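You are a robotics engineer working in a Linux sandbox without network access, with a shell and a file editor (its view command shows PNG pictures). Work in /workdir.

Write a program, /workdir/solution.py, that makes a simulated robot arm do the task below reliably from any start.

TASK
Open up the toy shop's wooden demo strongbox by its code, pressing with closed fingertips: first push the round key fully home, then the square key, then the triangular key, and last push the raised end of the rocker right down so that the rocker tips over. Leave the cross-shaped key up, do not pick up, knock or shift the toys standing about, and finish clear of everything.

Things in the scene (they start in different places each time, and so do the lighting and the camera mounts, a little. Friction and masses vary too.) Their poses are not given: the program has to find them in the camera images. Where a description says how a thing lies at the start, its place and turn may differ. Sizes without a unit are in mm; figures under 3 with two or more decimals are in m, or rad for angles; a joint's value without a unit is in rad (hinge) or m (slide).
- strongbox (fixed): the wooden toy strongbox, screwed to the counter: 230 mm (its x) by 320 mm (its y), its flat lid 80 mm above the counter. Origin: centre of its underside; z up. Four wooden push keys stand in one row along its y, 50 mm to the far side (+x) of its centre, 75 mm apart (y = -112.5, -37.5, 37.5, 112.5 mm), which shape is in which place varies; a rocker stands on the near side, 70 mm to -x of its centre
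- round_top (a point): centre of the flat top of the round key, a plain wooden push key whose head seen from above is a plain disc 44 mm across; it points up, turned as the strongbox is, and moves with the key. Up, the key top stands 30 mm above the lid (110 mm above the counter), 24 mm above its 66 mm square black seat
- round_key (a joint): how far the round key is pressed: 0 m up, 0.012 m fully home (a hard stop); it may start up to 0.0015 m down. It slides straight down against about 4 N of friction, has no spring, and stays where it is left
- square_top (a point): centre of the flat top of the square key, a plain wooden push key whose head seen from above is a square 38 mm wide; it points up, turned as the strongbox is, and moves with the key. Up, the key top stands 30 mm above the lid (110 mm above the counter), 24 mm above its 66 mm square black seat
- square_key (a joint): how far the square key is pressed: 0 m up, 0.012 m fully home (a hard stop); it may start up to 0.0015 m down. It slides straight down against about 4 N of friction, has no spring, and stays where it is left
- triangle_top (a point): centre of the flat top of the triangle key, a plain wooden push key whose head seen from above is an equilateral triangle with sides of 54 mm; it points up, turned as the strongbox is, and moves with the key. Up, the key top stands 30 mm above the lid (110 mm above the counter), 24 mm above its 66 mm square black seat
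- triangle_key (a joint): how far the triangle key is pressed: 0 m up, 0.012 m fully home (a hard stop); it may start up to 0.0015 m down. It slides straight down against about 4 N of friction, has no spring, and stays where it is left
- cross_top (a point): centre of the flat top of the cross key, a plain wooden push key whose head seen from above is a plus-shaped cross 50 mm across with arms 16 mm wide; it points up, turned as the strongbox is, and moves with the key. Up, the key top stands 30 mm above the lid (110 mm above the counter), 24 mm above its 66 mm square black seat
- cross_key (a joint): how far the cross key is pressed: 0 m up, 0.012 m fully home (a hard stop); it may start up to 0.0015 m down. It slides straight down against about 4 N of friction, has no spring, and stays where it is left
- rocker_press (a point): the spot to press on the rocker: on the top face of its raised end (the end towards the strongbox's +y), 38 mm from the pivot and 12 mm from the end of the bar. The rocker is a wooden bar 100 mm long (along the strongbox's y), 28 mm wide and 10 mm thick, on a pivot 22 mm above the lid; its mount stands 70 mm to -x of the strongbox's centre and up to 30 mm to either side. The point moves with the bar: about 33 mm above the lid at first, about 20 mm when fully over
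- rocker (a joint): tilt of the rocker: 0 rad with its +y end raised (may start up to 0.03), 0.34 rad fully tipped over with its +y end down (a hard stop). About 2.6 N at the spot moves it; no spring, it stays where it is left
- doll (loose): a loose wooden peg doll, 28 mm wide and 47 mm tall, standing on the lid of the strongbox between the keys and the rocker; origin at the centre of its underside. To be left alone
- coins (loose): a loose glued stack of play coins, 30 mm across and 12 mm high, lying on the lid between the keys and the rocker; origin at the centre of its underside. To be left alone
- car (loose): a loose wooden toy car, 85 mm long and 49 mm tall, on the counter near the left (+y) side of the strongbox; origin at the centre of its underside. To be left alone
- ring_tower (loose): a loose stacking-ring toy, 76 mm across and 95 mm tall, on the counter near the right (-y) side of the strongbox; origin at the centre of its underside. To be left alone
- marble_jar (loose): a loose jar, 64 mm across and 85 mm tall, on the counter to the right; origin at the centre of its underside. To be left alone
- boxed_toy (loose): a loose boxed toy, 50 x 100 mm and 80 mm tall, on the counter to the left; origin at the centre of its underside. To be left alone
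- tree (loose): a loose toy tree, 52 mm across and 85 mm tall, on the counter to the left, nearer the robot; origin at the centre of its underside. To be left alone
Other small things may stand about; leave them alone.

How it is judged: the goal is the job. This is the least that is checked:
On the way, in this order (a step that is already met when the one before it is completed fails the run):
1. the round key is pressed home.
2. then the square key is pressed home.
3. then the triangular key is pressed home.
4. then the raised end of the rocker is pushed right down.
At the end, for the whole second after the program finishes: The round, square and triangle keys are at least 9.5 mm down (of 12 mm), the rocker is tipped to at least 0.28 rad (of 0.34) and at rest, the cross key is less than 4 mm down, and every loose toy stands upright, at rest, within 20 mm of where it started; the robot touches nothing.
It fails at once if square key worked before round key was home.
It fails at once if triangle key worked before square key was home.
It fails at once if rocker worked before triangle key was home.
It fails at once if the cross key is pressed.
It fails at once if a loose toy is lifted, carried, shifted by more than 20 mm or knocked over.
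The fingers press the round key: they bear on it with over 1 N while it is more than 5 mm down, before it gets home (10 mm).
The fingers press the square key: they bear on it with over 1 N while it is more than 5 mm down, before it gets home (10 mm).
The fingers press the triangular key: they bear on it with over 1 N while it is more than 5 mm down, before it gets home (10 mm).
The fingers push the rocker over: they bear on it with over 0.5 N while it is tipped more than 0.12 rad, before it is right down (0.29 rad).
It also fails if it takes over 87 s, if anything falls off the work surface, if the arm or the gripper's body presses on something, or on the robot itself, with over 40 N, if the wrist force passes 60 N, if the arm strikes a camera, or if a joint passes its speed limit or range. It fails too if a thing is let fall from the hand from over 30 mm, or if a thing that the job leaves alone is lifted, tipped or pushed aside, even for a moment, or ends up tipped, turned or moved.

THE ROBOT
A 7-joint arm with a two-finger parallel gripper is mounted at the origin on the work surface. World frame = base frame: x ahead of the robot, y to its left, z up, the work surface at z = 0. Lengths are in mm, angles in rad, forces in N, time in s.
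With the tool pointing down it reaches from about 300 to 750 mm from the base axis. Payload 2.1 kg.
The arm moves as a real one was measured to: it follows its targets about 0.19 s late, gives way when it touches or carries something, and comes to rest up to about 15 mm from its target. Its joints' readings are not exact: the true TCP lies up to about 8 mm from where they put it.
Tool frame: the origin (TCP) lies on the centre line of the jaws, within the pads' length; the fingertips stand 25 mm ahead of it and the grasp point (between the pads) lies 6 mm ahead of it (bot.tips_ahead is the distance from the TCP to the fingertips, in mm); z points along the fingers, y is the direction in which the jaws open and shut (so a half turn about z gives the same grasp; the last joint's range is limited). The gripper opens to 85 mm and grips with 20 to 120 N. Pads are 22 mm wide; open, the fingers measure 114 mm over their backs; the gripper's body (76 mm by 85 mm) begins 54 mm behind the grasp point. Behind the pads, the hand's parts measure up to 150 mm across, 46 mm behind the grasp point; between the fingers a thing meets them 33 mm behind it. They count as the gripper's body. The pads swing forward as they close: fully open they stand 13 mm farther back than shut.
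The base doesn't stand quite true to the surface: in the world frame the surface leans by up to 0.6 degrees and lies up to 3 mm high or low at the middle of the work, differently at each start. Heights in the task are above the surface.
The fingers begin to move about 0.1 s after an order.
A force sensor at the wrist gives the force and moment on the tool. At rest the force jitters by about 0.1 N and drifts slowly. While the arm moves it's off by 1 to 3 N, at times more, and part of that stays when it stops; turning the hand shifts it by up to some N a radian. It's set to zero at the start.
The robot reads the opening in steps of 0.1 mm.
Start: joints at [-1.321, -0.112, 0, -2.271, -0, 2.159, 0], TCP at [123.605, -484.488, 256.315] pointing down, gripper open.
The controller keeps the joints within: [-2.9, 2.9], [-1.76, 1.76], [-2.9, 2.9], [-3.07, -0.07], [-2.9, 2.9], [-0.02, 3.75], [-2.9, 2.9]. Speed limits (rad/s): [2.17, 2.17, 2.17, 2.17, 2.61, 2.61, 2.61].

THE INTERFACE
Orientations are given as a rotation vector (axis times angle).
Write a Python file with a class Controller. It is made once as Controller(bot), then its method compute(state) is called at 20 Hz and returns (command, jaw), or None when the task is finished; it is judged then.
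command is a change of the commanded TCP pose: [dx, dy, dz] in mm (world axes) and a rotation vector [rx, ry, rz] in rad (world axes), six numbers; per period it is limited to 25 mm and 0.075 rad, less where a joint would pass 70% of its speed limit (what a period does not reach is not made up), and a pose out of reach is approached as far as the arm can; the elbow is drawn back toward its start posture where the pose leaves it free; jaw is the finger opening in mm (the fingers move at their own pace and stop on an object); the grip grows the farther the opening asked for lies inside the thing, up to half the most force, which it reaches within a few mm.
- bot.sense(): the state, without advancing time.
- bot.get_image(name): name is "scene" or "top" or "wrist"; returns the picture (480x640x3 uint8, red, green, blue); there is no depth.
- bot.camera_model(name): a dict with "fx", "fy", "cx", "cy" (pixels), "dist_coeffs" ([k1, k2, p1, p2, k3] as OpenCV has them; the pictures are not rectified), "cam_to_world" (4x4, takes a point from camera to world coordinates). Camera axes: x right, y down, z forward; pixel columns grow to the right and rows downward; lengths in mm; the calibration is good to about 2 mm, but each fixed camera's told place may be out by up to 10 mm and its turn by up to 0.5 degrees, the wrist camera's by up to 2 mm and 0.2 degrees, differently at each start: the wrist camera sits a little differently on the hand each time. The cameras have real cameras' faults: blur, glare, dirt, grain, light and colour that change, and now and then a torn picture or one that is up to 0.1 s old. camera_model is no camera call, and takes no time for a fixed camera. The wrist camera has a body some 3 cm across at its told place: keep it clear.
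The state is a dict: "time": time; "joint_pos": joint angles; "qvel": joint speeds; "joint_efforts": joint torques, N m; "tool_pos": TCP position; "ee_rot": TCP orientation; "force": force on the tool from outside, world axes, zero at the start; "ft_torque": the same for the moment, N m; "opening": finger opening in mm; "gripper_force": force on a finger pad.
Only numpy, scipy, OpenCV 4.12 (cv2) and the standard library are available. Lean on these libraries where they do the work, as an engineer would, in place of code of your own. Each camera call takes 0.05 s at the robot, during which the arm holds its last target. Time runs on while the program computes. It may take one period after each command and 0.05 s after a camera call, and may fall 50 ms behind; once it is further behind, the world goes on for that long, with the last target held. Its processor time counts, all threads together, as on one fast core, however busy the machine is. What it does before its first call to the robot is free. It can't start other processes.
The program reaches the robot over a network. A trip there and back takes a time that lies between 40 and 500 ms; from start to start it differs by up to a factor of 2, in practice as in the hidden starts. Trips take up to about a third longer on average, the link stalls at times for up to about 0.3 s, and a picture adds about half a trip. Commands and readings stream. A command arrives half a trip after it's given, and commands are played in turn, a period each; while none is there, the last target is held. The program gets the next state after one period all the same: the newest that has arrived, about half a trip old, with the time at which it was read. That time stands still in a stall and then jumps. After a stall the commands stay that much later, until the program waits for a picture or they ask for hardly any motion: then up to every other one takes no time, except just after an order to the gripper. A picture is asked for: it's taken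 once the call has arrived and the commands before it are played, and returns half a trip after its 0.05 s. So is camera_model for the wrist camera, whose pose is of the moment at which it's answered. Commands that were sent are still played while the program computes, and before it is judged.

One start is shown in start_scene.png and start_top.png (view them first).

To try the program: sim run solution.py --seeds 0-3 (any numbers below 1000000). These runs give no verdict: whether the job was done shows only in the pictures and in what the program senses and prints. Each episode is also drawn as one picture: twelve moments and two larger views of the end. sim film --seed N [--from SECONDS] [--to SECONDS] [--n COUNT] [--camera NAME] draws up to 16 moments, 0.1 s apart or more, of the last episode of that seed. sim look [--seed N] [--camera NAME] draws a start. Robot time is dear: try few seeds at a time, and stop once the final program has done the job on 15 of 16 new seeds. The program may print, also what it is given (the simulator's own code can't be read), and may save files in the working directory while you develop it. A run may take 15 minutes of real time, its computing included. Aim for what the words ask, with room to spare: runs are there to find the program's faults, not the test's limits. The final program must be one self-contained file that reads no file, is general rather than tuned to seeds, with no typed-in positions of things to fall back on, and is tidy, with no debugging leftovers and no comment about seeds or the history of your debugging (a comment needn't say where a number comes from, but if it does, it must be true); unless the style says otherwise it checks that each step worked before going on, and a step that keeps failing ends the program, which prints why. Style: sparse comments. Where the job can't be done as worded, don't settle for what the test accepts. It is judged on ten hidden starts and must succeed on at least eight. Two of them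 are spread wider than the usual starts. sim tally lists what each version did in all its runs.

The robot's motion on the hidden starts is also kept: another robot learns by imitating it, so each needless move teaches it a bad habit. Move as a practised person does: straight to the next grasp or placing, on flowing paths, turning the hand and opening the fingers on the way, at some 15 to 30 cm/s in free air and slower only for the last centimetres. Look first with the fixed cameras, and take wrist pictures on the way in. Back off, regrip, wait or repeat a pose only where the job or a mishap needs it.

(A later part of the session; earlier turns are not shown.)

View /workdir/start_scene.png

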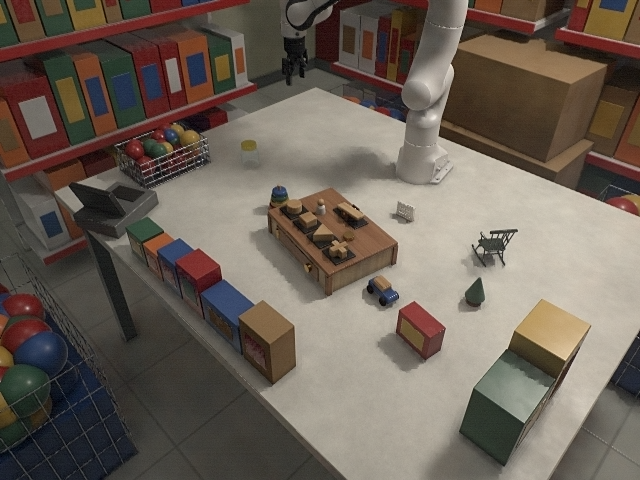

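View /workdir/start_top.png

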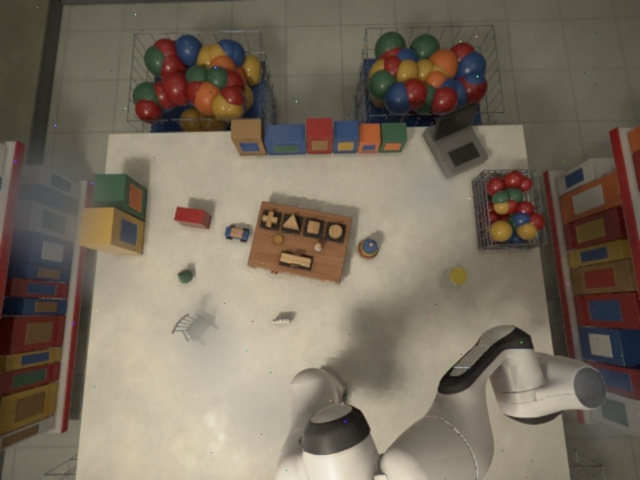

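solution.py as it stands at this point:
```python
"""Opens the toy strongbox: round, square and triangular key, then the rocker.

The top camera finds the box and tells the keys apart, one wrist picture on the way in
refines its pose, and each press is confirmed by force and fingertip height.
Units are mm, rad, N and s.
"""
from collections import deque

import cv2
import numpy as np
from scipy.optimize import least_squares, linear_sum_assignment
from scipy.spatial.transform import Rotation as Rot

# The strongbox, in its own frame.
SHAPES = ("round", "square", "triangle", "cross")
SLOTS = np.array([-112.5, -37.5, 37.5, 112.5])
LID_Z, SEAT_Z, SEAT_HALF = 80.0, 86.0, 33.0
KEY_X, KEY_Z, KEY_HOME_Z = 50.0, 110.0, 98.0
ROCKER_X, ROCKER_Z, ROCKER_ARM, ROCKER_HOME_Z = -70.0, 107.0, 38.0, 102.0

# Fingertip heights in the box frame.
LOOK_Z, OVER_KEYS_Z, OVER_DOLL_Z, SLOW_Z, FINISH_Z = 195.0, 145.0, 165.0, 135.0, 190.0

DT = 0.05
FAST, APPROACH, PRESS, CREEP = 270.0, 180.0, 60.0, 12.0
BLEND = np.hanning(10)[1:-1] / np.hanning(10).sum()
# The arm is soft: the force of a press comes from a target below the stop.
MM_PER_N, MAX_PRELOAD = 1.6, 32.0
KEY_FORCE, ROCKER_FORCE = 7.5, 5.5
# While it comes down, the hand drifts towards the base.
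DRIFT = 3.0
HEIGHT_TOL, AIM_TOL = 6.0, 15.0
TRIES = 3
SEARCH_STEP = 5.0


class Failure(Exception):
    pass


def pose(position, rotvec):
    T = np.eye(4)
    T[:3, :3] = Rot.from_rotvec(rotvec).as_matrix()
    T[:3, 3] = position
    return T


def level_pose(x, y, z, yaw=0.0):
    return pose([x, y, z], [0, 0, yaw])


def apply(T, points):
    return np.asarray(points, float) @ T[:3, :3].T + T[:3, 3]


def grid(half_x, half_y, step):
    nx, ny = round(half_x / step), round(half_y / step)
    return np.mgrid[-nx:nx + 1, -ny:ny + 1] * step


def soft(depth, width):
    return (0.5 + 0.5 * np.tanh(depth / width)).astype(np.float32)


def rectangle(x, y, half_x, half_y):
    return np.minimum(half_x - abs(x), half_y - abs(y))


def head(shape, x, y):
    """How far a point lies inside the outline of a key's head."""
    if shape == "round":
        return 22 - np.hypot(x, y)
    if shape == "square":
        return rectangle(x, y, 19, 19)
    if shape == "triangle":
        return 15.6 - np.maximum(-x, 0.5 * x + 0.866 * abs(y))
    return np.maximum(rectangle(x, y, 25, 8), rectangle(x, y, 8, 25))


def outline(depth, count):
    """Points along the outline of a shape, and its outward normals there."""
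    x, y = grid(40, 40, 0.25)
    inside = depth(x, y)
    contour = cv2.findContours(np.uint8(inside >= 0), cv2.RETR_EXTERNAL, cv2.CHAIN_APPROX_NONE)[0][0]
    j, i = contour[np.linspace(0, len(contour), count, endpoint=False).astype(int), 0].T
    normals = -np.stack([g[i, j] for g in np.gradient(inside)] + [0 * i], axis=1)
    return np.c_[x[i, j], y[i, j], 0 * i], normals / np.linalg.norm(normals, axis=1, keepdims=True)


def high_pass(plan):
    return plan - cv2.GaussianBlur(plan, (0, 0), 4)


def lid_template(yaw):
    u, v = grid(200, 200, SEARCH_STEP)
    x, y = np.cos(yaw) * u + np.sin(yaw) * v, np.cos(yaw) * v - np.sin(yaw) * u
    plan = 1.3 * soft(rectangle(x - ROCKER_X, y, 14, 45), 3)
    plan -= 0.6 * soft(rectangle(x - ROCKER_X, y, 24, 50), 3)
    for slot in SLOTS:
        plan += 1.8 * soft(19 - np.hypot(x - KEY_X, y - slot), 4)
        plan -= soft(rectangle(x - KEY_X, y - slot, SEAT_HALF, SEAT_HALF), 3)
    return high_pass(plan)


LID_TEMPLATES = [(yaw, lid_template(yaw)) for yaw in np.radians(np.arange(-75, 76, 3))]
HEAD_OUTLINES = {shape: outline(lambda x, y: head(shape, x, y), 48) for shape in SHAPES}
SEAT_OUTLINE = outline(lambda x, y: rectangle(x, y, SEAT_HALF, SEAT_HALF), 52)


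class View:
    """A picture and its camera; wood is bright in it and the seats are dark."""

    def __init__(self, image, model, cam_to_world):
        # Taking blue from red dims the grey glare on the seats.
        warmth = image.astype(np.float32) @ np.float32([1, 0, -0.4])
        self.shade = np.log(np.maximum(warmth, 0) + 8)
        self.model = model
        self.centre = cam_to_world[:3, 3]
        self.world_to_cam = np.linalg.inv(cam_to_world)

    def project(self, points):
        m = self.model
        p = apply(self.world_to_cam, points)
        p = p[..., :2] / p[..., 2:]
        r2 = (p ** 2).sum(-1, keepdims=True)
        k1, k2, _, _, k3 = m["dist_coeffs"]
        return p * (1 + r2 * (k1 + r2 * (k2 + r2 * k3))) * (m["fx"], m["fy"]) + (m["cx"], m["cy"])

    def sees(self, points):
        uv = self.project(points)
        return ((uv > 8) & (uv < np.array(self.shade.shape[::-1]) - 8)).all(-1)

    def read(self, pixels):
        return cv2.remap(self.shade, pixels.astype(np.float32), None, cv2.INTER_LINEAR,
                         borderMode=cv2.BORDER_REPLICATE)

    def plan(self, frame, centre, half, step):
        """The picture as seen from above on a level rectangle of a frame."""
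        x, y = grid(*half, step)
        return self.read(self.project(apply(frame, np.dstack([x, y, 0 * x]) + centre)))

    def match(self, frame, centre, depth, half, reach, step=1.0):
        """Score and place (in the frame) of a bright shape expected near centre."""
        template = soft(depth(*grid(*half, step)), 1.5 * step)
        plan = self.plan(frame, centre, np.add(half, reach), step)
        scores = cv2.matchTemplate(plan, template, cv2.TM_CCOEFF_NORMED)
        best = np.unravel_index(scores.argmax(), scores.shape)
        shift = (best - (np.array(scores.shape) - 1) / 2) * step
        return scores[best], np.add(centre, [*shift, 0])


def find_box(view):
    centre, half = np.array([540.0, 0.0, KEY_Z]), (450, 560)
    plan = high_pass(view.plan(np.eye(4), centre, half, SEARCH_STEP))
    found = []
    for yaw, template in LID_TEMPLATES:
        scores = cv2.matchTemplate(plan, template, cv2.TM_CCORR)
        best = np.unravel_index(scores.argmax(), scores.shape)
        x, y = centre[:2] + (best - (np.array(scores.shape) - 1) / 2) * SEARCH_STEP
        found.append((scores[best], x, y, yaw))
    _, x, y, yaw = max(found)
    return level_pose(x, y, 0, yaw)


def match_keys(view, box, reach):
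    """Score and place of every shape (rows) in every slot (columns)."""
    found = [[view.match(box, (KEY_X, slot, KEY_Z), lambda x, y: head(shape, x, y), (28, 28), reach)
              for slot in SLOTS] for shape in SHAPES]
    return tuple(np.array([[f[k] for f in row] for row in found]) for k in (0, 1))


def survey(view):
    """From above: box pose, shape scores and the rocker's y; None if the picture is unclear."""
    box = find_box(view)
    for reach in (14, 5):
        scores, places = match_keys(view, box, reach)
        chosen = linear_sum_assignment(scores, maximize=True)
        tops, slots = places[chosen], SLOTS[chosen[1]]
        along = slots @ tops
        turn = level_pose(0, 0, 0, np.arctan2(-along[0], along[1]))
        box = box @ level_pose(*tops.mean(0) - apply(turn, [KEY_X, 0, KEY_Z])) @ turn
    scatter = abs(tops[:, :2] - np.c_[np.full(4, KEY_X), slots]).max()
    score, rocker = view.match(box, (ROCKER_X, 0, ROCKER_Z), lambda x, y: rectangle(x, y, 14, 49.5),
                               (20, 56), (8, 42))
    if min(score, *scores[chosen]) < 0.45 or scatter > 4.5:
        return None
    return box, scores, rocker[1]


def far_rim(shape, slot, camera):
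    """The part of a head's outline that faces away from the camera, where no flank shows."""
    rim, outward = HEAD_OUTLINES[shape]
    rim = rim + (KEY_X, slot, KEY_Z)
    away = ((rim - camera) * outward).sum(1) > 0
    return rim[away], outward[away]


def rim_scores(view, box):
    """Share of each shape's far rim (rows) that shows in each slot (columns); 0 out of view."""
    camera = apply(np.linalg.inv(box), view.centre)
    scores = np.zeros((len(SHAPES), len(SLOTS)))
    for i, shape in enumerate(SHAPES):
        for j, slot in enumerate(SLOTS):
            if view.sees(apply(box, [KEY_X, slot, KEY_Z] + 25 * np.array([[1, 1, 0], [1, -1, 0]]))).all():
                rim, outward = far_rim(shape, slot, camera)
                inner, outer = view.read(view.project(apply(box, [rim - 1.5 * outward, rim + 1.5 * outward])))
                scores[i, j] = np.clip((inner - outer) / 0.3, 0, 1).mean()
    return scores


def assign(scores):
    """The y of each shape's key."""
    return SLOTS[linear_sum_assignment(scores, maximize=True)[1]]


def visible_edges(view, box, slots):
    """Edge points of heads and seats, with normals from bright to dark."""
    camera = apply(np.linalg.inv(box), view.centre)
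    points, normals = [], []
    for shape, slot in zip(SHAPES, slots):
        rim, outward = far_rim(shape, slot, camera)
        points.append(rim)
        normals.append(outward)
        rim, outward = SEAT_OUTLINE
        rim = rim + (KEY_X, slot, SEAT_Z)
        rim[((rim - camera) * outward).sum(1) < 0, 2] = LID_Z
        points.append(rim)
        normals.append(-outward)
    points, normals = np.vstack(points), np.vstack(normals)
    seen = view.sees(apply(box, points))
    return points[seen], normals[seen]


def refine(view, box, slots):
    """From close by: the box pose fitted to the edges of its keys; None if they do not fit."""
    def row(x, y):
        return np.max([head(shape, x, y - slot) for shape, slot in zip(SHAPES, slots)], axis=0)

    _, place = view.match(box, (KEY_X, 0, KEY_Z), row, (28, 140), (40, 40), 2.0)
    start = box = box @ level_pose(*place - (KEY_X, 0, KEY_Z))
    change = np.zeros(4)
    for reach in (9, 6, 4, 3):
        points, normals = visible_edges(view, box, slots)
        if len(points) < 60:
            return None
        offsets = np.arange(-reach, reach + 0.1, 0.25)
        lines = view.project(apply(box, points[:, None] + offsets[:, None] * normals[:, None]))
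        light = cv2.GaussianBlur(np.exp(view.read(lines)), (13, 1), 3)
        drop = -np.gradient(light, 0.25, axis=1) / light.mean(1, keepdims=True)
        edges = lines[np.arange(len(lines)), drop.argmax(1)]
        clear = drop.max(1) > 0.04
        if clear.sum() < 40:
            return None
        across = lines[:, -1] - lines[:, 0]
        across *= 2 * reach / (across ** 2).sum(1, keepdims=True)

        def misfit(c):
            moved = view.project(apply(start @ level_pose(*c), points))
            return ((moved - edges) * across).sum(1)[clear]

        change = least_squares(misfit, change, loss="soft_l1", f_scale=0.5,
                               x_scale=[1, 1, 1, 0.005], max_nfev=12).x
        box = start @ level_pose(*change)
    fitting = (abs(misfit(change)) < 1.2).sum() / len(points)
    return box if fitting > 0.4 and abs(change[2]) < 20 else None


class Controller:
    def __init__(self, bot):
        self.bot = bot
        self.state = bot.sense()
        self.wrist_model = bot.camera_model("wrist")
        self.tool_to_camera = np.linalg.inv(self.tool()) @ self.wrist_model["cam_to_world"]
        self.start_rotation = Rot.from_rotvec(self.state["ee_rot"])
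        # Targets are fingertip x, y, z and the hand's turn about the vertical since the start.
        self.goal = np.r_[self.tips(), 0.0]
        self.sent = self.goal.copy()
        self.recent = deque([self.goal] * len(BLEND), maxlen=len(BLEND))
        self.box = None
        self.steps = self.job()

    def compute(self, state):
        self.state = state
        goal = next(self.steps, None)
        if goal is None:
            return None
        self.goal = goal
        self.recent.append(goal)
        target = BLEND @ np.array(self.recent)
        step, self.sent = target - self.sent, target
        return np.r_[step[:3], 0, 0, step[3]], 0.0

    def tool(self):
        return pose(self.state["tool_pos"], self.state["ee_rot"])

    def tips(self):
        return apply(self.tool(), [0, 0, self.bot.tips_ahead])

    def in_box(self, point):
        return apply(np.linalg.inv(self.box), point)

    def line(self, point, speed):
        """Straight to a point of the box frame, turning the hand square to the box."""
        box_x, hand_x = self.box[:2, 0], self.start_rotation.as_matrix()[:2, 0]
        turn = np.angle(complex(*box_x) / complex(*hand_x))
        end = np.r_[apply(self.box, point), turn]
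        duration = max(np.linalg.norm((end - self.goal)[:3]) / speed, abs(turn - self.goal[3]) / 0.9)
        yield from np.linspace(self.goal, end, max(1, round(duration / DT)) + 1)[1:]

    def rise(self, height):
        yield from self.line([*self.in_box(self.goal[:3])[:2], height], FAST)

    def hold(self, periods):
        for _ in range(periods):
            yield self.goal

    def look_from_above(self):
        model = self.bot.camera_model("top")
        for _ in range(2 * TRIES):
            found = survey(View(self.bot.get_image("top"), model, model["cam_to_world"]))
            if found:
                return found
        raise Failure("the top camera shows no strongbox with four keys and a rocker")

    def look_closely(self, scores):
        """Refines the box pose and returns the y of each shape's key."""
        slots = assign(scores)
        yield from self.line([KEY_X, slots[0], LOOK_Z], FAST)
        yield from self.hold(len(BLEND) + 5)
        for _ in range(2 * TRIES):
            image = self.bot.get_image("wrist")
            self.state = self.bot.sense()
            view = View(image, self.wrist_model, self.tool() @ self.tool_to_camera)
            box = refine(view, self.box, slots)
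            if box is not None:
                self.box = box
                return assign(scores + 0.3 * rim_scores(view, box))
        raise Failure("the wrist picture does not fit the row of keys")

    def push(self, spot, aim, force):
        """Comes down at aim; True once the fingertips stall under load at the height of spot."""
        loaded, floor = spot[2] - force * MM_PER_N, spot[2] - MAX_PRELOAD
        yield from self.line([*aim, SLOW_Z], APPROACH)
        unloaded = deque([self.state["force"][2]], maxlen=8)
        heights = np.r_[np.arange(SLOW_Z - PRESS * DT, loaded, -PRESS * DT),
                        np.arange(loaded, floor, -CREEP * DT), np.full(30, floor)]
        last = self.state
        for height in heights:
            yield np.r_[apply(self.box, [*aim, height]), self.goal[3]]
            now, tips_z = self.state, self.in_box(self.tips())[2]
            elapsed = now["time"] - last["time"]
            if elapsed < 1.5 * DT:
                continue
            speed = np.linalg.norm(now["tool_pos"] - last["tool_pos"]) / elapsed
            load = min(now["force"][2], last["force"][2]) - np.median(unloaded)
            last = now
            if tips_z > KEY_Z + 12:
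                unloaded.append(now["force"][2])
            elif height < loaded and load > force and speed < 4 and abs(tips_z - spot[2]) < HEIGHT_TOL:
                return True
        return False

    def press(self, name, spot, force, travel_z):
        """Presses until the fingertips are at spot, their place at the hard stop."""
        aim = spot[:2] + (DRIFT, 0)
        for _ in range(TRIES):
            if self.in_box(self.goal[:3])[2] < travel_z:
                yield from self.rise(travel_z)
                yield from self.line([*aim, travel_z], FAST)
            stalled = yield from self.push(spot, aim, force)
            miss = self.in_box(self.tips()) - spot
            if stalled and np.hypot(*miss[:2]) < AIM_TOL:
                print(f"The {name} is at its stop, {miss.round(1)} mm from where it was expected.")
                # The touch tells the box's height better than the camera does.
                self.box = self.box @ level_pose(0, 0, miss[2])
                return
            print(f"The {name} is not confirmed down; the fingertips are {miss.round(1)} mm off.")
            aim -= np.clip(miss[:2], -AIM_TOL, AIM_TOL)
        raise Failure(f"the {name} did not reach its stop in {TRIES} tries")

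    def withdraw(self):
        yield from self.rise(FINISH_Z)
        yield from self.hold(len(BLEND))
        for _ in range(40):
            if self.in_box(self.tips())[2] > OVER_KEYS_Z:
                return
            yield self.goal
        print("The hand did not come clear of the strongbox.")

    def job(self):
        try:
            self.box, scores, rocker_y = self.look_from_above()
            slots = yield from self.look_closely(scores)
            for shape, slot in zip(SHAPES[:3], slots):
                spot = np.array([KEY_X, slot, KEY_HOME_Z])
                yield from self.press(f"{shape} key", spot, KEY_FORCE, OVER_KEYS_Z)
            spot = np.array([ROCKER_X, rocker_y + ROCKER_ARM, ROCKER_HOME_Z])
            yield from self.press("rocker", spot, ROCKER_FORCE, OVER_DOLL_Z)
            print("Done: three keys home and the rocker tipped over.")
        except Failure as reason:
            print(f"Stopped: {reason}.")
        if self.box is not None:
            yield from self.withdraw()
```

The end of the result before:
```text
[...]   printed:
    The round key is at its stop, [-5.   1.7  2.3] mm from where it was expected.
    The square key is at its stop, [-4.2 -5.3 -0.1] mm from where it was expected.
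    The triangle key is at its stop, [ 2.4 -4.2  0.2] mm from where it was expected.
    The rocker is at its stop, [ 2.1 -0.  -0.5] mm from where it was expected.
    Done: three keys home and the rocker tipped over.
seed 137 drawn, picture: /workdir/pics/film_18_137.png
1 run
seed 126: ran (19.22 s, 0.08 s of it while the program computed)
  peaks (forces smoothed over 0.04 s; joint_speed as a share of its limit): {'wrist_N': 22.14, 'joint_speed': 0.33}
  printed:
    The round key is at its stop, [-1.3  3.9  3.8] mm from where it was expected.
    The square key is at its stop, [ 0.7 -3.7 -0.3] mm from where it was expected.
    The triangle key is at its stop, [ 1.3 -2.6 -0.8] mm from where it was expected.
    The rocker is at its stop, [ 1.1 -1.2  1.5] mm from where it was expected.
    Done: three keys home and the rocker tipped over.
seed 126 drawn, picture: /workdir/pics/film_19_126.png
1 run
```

```bash
cd /workdir; sed -i 's/HEIGHT_TOL, AIM_TOL = 6.0/HEIGHT_TOL, AIM_TOL = 7.0/' solution.py; sim run solution.py --seeds 5000-5007 | grep -v printed | sed 's/mm from where it was expected.//; s/(forces.*limit)//'
```

```text
seed 5000: ran (16.63 s, 0.1 s of it while the program computed)
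  peaks : {'wrist_N': 17.43, 'joint_speed': 0.39}
    The round key is at its stop, [1.7 3.9 2.1] 
    The square key is at its stop, [ 1.7 -2.9  0.2] 
    The triangle key is at its stop, [ 0.5 -2.4  0.1] 
    The rocker is at its stop, [ 1.9 -0.5  0.1] 
    Done: three keys home and the rocker tipped over.
seed 5001: ran (17.66 s, 0.09 s of it while the program computed)
  peaks : {'wrist_N': 18.02, 'joint_speed': 0.52}
    The round key is at its stop, [-4.9 -2.1  2.1] 
    The square key is at its stop, [-3.8 -6.6  0.8] 
    The triangle key is at its stop, [-3.8 -6.7  0.7] 
    The rocker is at its stop, [ 2.4 -0.4 -1.3] 
    Done: three keys home and the rocker tipped over.
seed 5002: ran (17.82 s, 0.21 s of it while the program computed)
  peaks : {'wrist_N': 14.72, 'joint_speed': 0.47}
    The round key is at its stop, [ 1.7 -2.8  0.4] 
    The square key is at its stop, [ 1.1 -2.6 -0.2] 
    The triangle key is at its stop, [-4.9 -2.2  1.1] 
    The rocker is at its stop, [ 2.  -2.9 -0.3] 
    Done: three keys home and the rocker tipped over.
seed 5003: ran (17.07 s, 0.11 s of it while the program computed)
  peaks : {'wrist_N': 16.64, 'joint_speed': 0.38}
    The round key is at its stop, [-1.6  1.6 -0.5] 
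    The square key is at its stop, [-5.5 -1.9  0.6] 
    The triangle key is at its stop, [ 1.7  0.5 -0.3] 
    The rocker is at its stop, [ 1.5 -0.9 -0.1] 
    Done: three keys home and the rocker tipped over.
seed 5004: ran (19.1 s, 0.16 s of it while the program computed)
  peaks : {'wrist_N': 18.43, 'joint_speed': 0.42}
    The round key is at its stop, [-4.3  3.3  2. ] 
    The square key is at its stop, [ 1.6 -3.9 -0.1] 
    The triangle key is at its stop, [-6.4 -0.9  0.7] 
    The rocker is at its stop, [ 1.9  2.2 -1.2] 
    Done: three keys home and the rocker tipped over.
seed 5005: ran (19.41 s, 0.14 s of it while the program computed)
  peaks : {'wrist_N': 17.36, 'joint_speed': 0.34}
    The round key is at its stop, [-4.8 -1.6  0.1] 
    The square key is at its stop, [-1.9 -2.7  0.6] 
    The triangle key is at its stop, [ 1.4 -0.8 -0.2] 
    The rocker is at its stop, [ 1.9 -0.1 -0. ] 
    Done: three keys home and the rocker tipped over.
seed 5006: ran (18.03 s, 0.13 s of it while the program computed)
  peaks : {'wrist_N': 18.74, 'joint_speed': 0.38}
    The round key is at its stop, [-5.2  1.8  0.5] 
    The square key is at its stop, [-5.  -1.9  0.4] 
    The triangle key is at its stop, [ 1.3 -0.3 -0.2] 
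    The rocker is at its stop, [ 1.8 -1.7 -0.8] 
    Done: three keys home and the rocker tipped over.
seed 5007: ran (18.82 s, 0.12 s of it while the program computed)
  peaks : {'wrist_N': 21.05, 'joint_speed': 0.32}
    The round key is at its stop, [-4.1  5.1  4.2] 
    The square key is at its stop, [ 1.6 -2.  -0.8] 
    The triangle key is at its stop, [ 1.1 -4.2  0.8] 
    The rocker is at its stop, [ 1.9 -0.6  0.8] 
    Done: three keys home and the rocker tipped over.
seed 5000 drawn, picture: /workdir/pics/film_27_5000.png
seed 5001 drawn, picture: /workdir/pics/film_27_5001.png
seed 5002 drawn, picture: /workdir/pics/film_27_5002.png
seed 5003 drawn, picture: /workdir/pics/film_27_5003.png
seed 5004 drawn, picture: /workdir/pics/film_27_5004.png
seed 5005 drawn, picture: /workdir/pics/film_27_5005.png
seed 5006 drawn, picture: /workdir/pics/film_27_5006.png
seed 5007 drawn, picture: /workdir/pics/film_27_5007.png
8 run
```

```bash
cd /workdir; sim run solution.py --seeds 5008-5015 | grep -v -e printed -e drawn | sed 's/mm from where it was expected.//; s/(forces.*limit)//'; sim tally; python3 - <<'E'
import cv2,glob,numpy as np
t=[cv2.imread(glob.glob(f'pics/film_*_{s}.png')[0])[735:1095,:600] for s in range(5000,5016)]
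cv2.imwrite('o.png',np.vstack([np.hstack(t[i:i+4]) for i in range(0,16,4)]))
E
```

View /workdir/o.png

```bash
cd /workdir; sim film --seed 5001 --from 5 --to 16.5 --n 16 --camera wrist | tee f.txt; cp $(grep -o '/workdir[^ ]*png' f.txt) o2.png
```

View /workdir/o2.png

```text
seed 5008: ran (19.03 s, 0.13 s of it while the program computed)
  peaks : {'wrist_N': 22.23, 'joint_speed': 0.37}
    The round key is at its stop, [-4.7  0.3  1.3] 
    The square key is at its stop, [-4.6 -2.1  0.4] 
    The triangle key is at its stop, [ 1.7  0.6 -0.2] 
    The rocker is at its stop, [ 2.   1.5 -1.8] 
    Done: three keys home and the rocker tipped over.
seed 5009: ran (17.57 s, 0.09 s of it while the program computed)
  peaks : {'wrist_N': 17.69, 'joint_speed': 0.23}
    The round key is at its stop, [-0.9  1.5  1.9] 
    The square key is at its stop, [-3.5 -6.2  0.1] 
    The triangle key is at its stop, [ 2.8 -3.7  0.2] 
    The rocker is at its stop, [ 1.4  0.8 -1.2] 
    Done: three keys home and the rocker tipped over.
seed 5010: ran (16.35 s, 0.23 s of it while the program computed)
  peaks : {'wrist_N': 18.37, 'joint_speed': 0.3}
    The round key is at its stop, [-1.3  3.   2.9] 
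    The square key is at its stop, [-4.7 -2.  -0.8] 
    The triangle key is at its stop, [ 2.2 -4.3  0.5] 
    The rocker is at its stop, [ 2.2 -0.7  0.3] 
    Done: three keys home and the rocker tipped over.
seed 5011: ran (18.52 s)
  peaks : {'wrist_N': 20.12, 'joint_speed': 0.38}
    The round key is at its stop, [-1.   4.4  4.9] 
    The square key is at its stop, [ 1.4 -3.  -0.5] 
    The triangle key is at its stop, [-4.1 -3.2  0.5] 
    The rocker is at its stop, [ 1.5 -0.6 -0.2] 
    Done: three keys home and the rocker tipped over.
seed 5012: ran (18.58 s, 0.07 s of it while the program computed)
  peaks : {'wrist_N': 19.65, 'joint_speed': 0.36}
    The round key is at its stop, [-4.5  5.1  4.3] 
    The square key is at its stop, [ 1.7 -2.8  0.5] 
    The triangle key is at its stop, [ 1.7 -2.5  0.3] 
    The rocker is at its stop, [1.7 0.1 0.8] 
    Done: three keys home and the rocker tipped over.
seed 5013: ran (17.61 s, 0.05 s of it while the program computed)
  peaks : {'wrist_N': 16.76, 'joint_speed': 0.41}
    The round key is at its stop, [ 1.9 -1.8  0.2] 
    The square key is at its stop, [-3.9 -6.3  0.9] 
    The triangle key is at its stop, [ 3.5 -4.5 -0.1] 
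    The rocker is at its stop, [ 2.6 -1.1 -1. ] 
    Done: three keys home and the rocker tipped over.
seed 5014: ran (19.97 s, 0.13 s of it while the program computed)
  peaks : {'wrist_N': 15.96, 'joint_speed': 0.42}
    The round key is at its stop, [-3.6 -4.9 -1.6] 
    The square key is at its stop, [ 1.3 -3.   0. ] 
    The triangle key is at its stop, [-1.5 -3.8  0. ] 
    The rocker is at its stop, [1.7 1.9 0.4] 
    Done: three keys home and the rocker tipped over.
seed 5015: ran (18.99 s, 0.15 s of it while the program computed)
  peaks : {'wrist_N': 17.67, 'joint_speed': 0.35}
    The round key is at its stop, [1.6 0.4 1. ] 
    The square key is at its stop, [-4.5 -4.7  0.8] 
    The triangle key is at its stop, [ 2.5 -4.2 -0.3] 
    The rocker is at its stop, [ 1.8  0.7 -0.9] 
    Done: three keys home and the rocker tipped over.
8 run
version 1, probe0.py: 2 runs, on seeds 0-1; peak wrist force 0 N, highest fall 0 mm, largest shift of a thing to be left alone 0 mm
version 2, probe1.py: 2 runs, on seeds 2-3; peak wrist force 15 N, highest fall 0 mm, largest shift of a thing to be left alone 0 mm
version 3, logged.py: 4 runs, on seeds 0-3; peak wrist force 25 N, highest fall 0 mm, largest shift of a thing to be left alone 0 mm
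version 4, logged.py: 6 runs, on seeds 4-9; peak wrist force 21 N, highest fall 0 mm, largest shift of a thing to be left alone 0 mm
version 5, fault.py: 1 runs, on seeds 108; peak wrist force 16 N, highest fall 0 mm, largest shift of a thing to be left alone 0 mm
version 6, solution.py: 4 runs, on seeds 116-117,126,137; peak wrist force 22 N, highest fall 0 mm, largest shift of a thing to be left alone 0 mm
version 7, solution.py as it stands: 16 runs, on seeds 5000-5015; peak wrist force 22 N, highest fall 0 mm, largest shift of a thing to be left alone 0 mm
```

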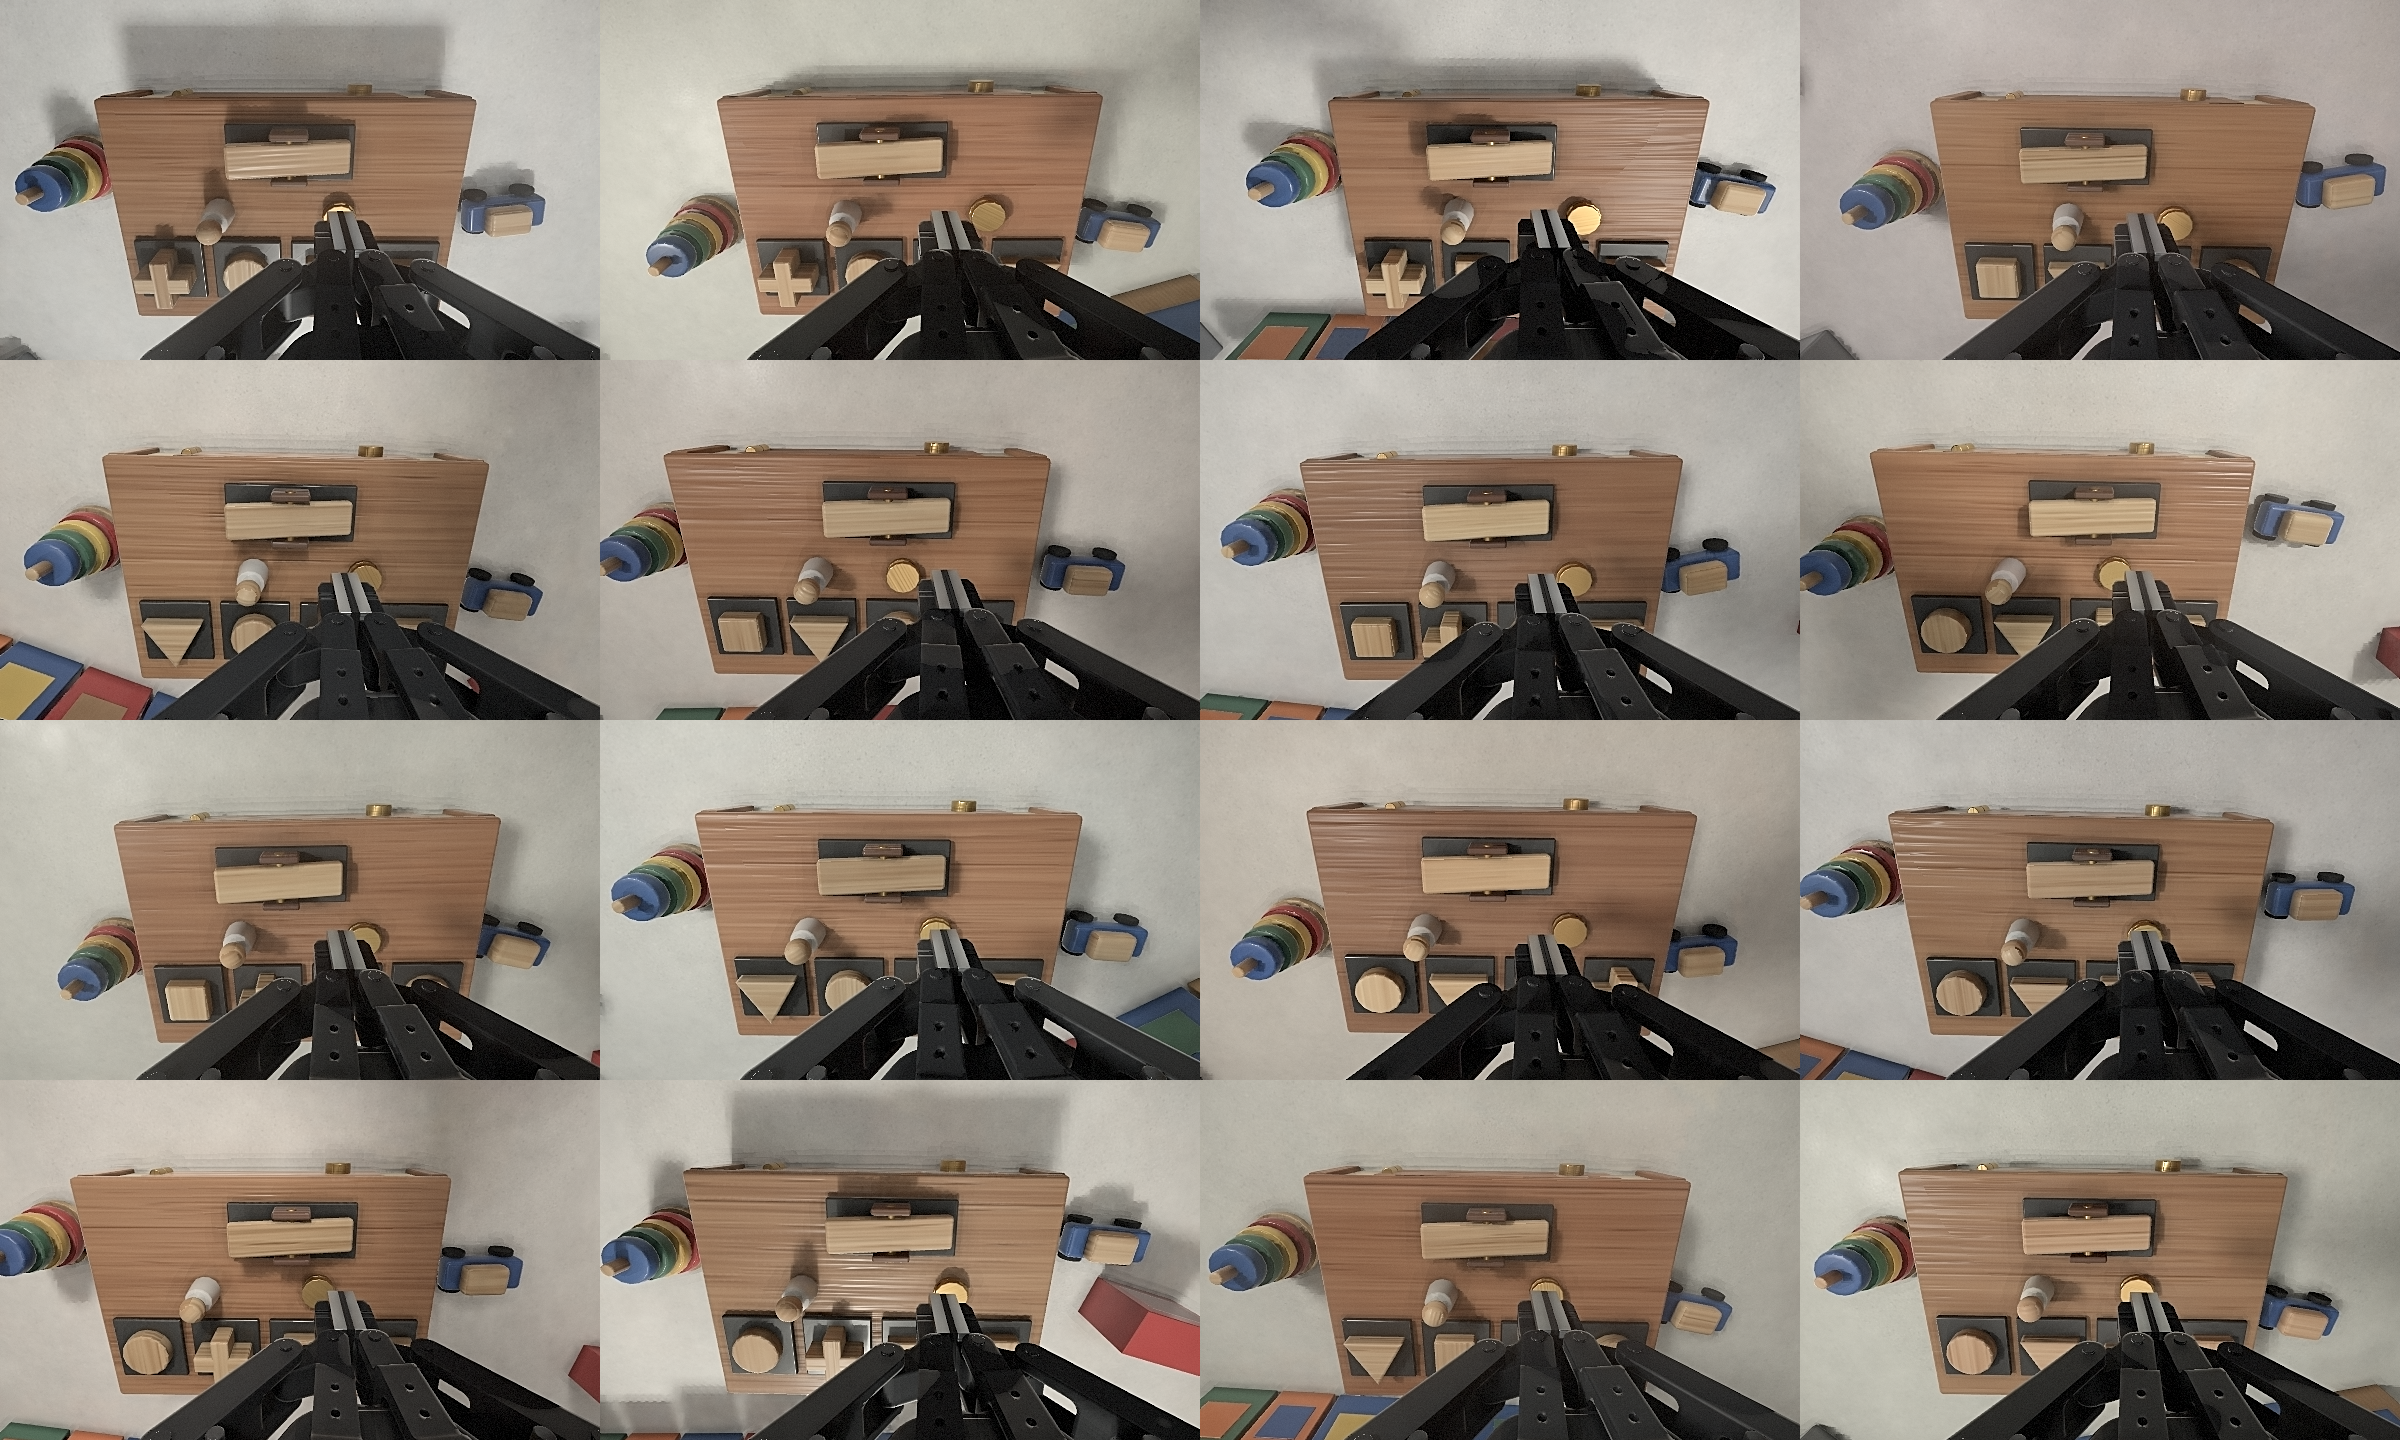

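```text
picture: /workdir/pics/part_0_5001.png
```

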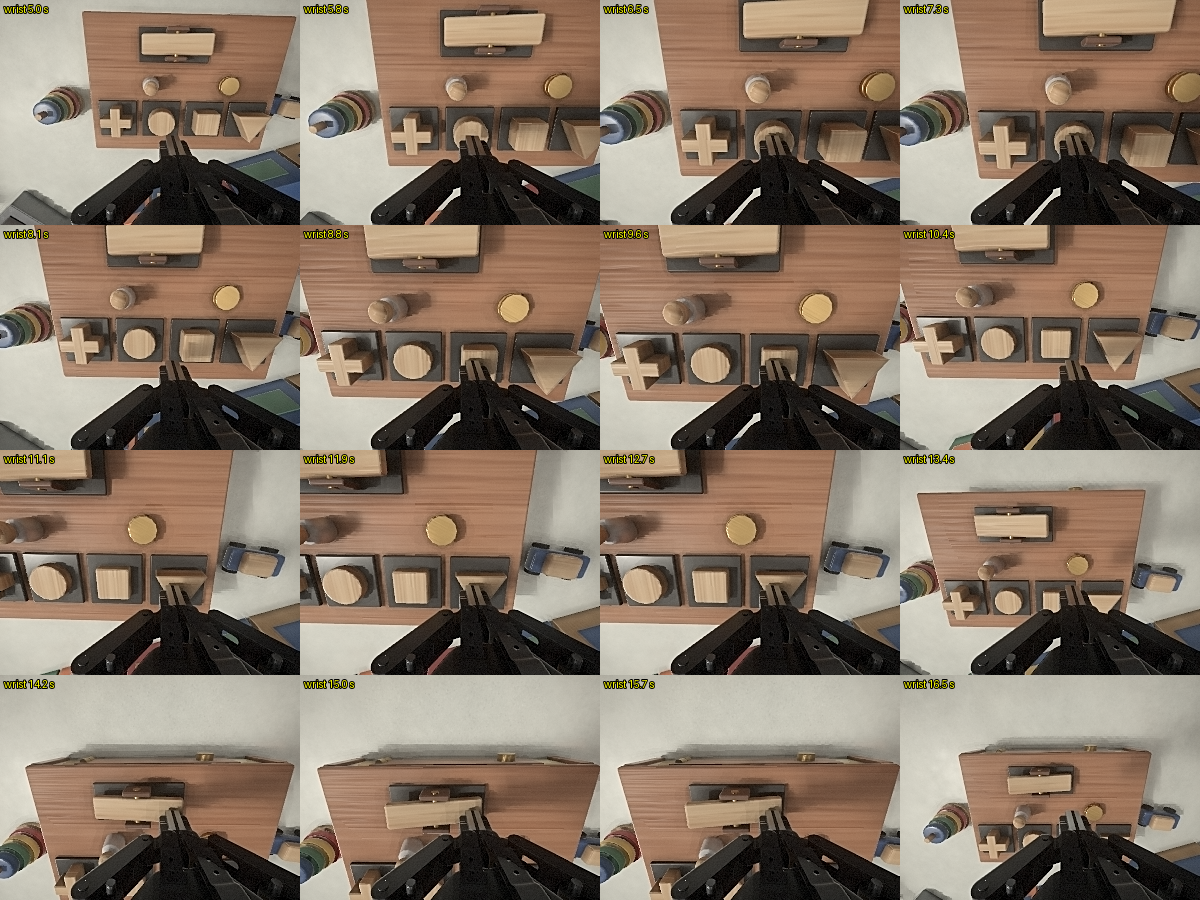

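```bash
cd /workdir; for s in $(seq 5000 5015); do sim film --seed $s --from 6.5 --to 12.5 --n 4 --camera wrist; done > f.txt; python3 - <<'E'
import cv2,numpy as np
t=[cv2.imread(l.split()[-1]) for l in open('f.txt')]; print(t[0].shape)
t=[i[70:180] for i in t]
cv2.imwrite('o.png',np.hstack([np.vstack(t[:8]),np.full((880,20,3),255,np.uint8),np.vstack(t[8:])]))
E
rm -f fault.py logged.py probe?.py t?.py v.py vis.py tail.txt f.txt; grep -n -i -e dbg -e seed solution.py
```

View /workdir/o.png

```text
(900, 1200, 3)
```

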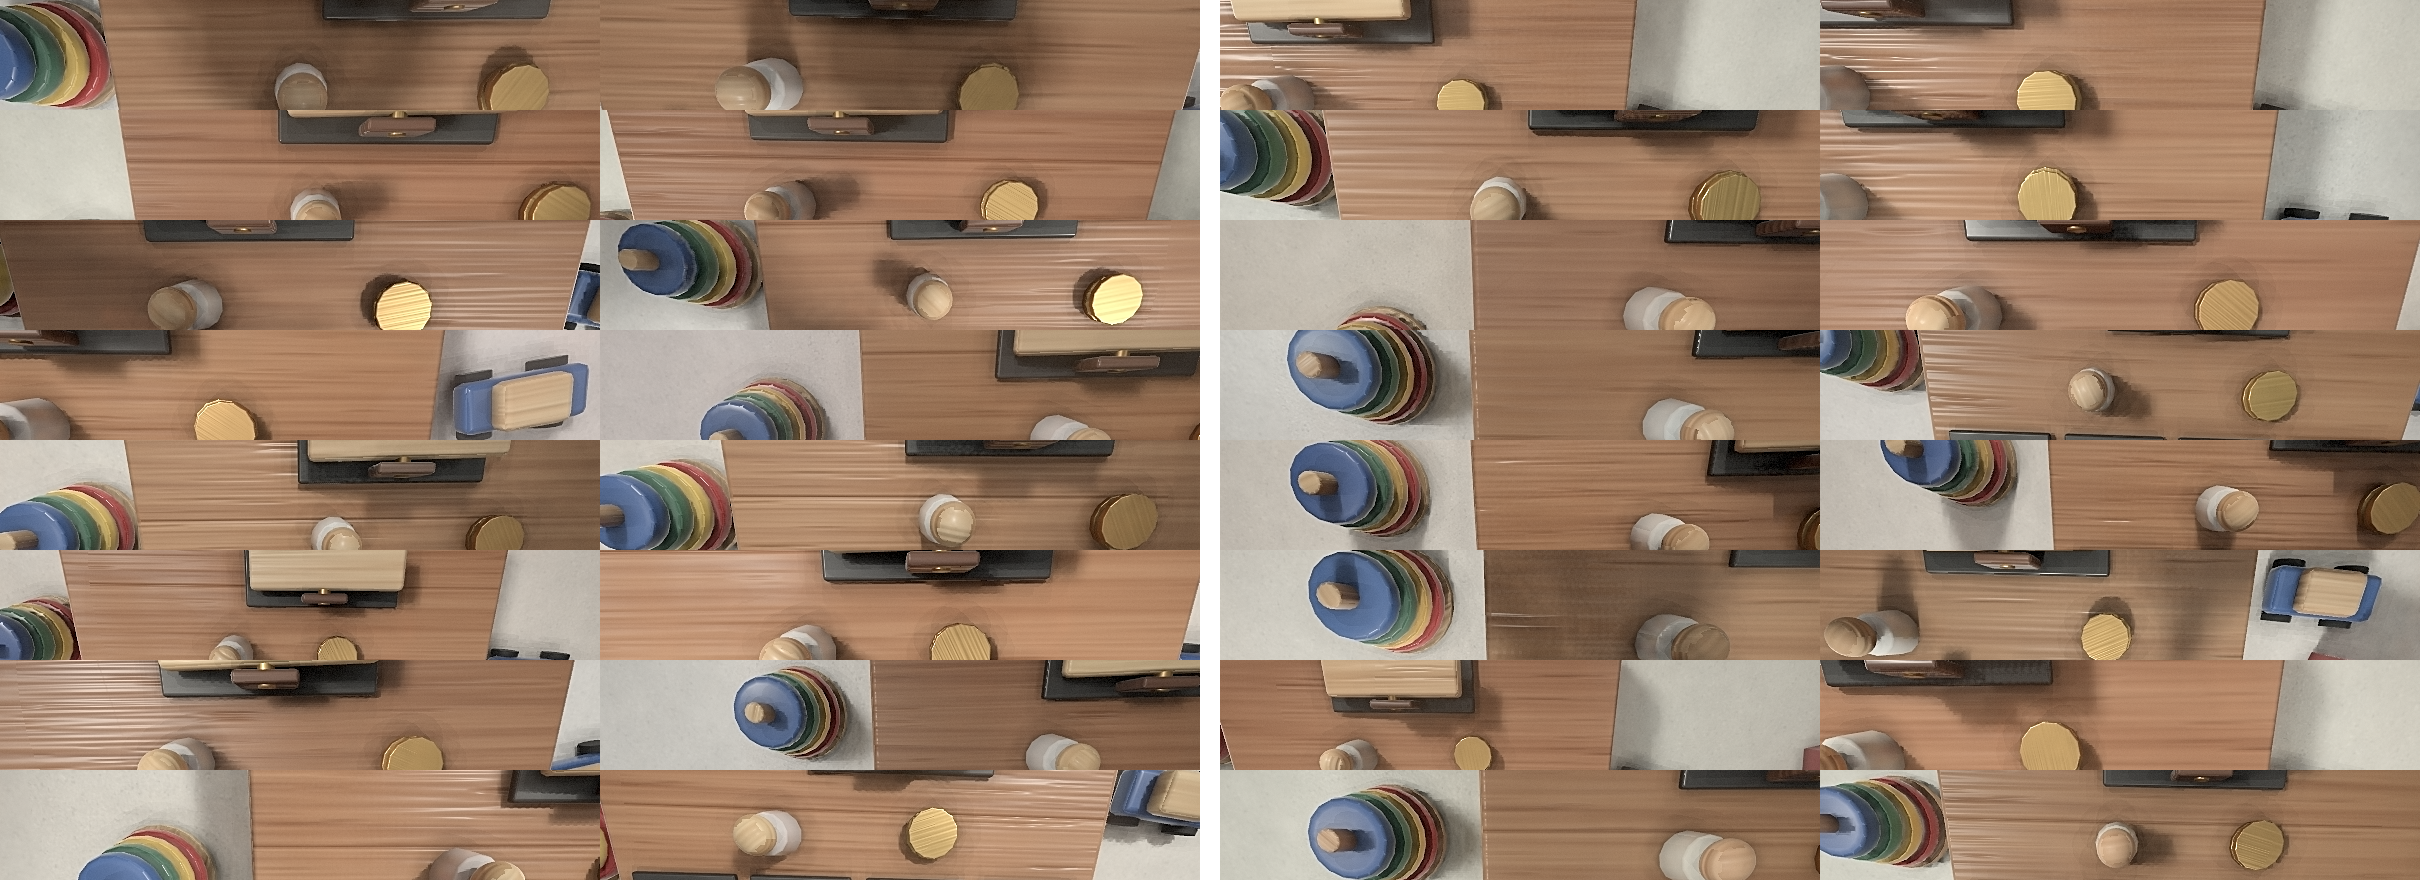

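```bash
cd /workdir; python3 - <<'E'
import cv2,glob,os,numpy as np
t=[]
for s in range(5000,5016):
    i=cv2.imread(max(glob.glob(f'pics/part_*_{s}.png'),key=os.path.getmtime))
    t.append(np.hstack([i[y+190:y+350,x+220:x+440] for y in (0,450) for x in (0,600)]))
cv2.imwrite('o.png',np.hstack([np.vstack(t[:8]),np.full((1280,30,3),255,np.uint8),np.vstack(t[8:])]))
E
```

View /workdir/o.png

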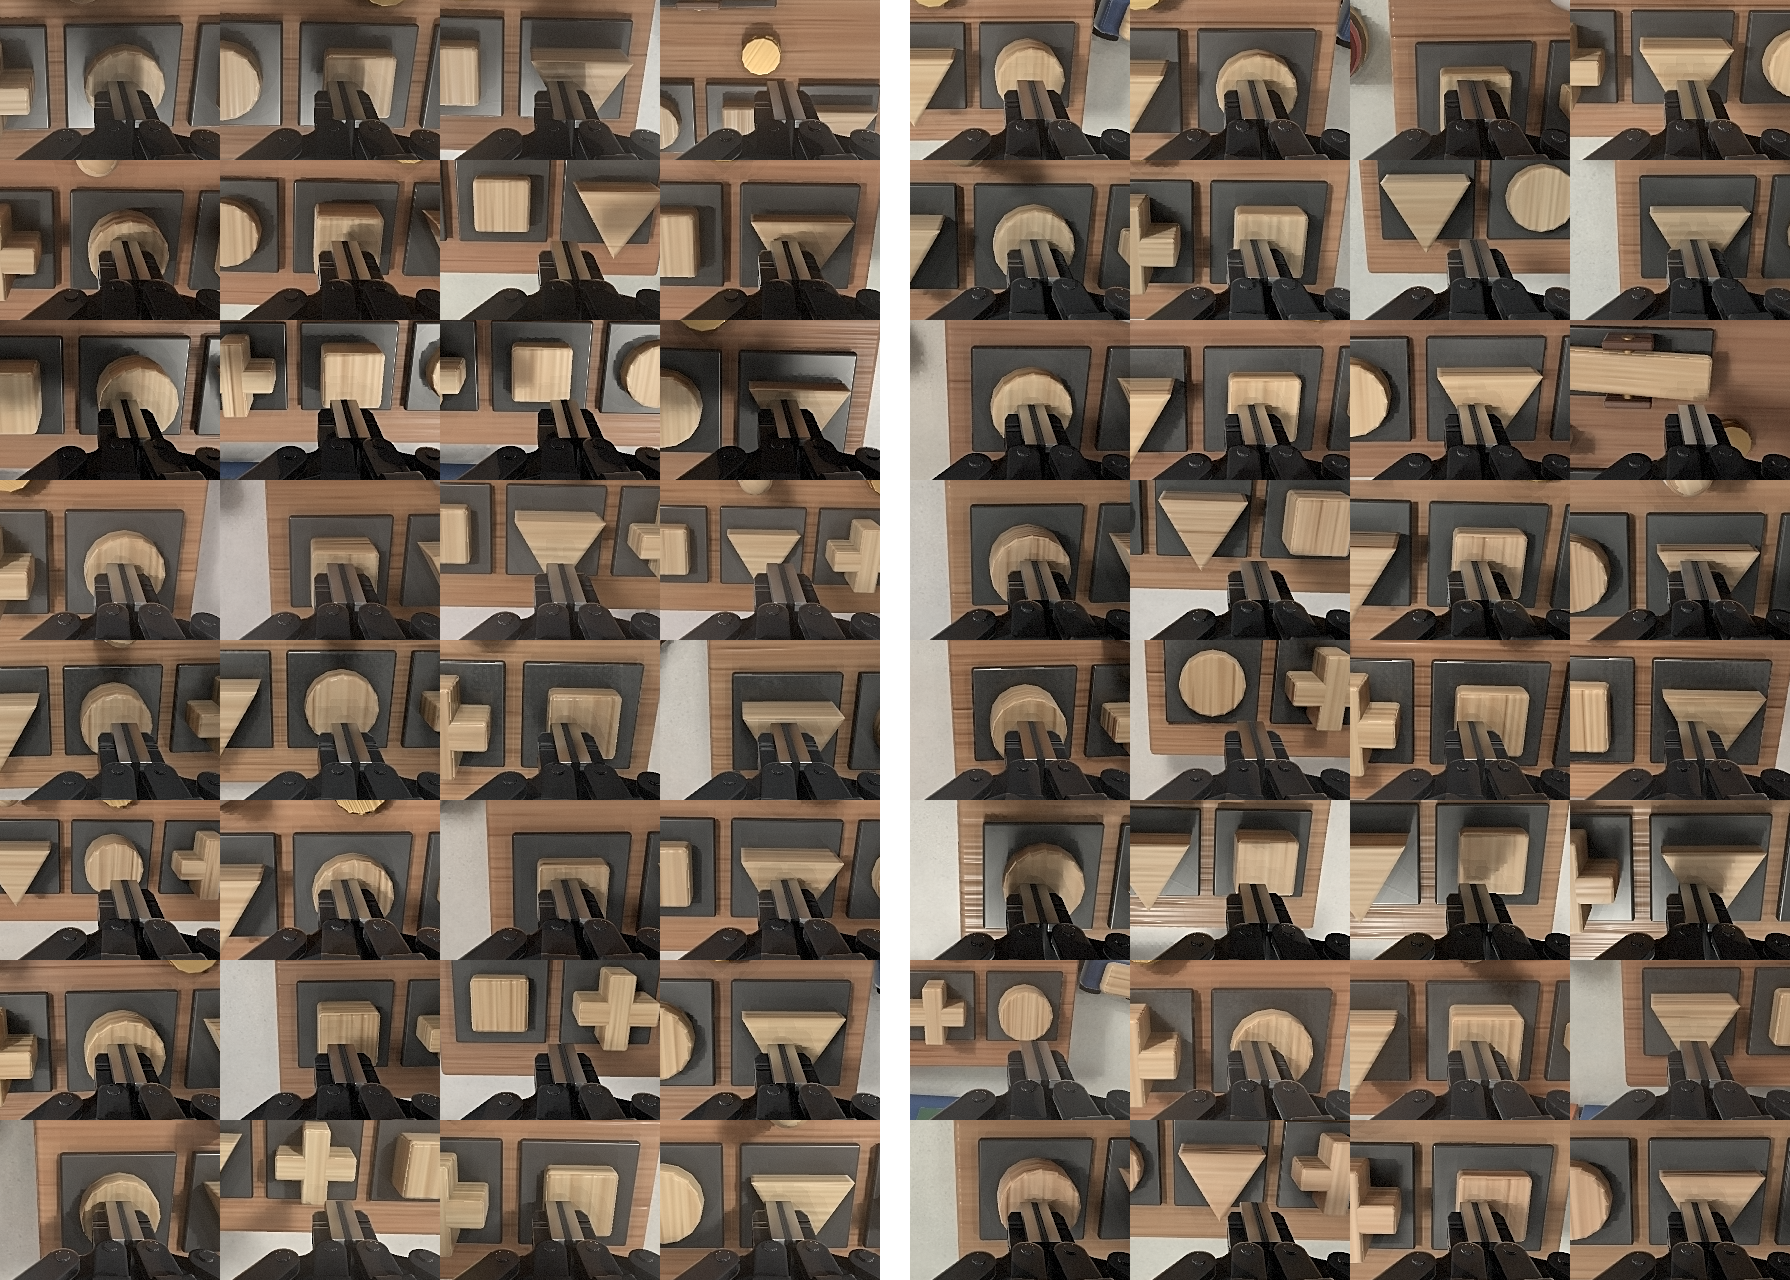

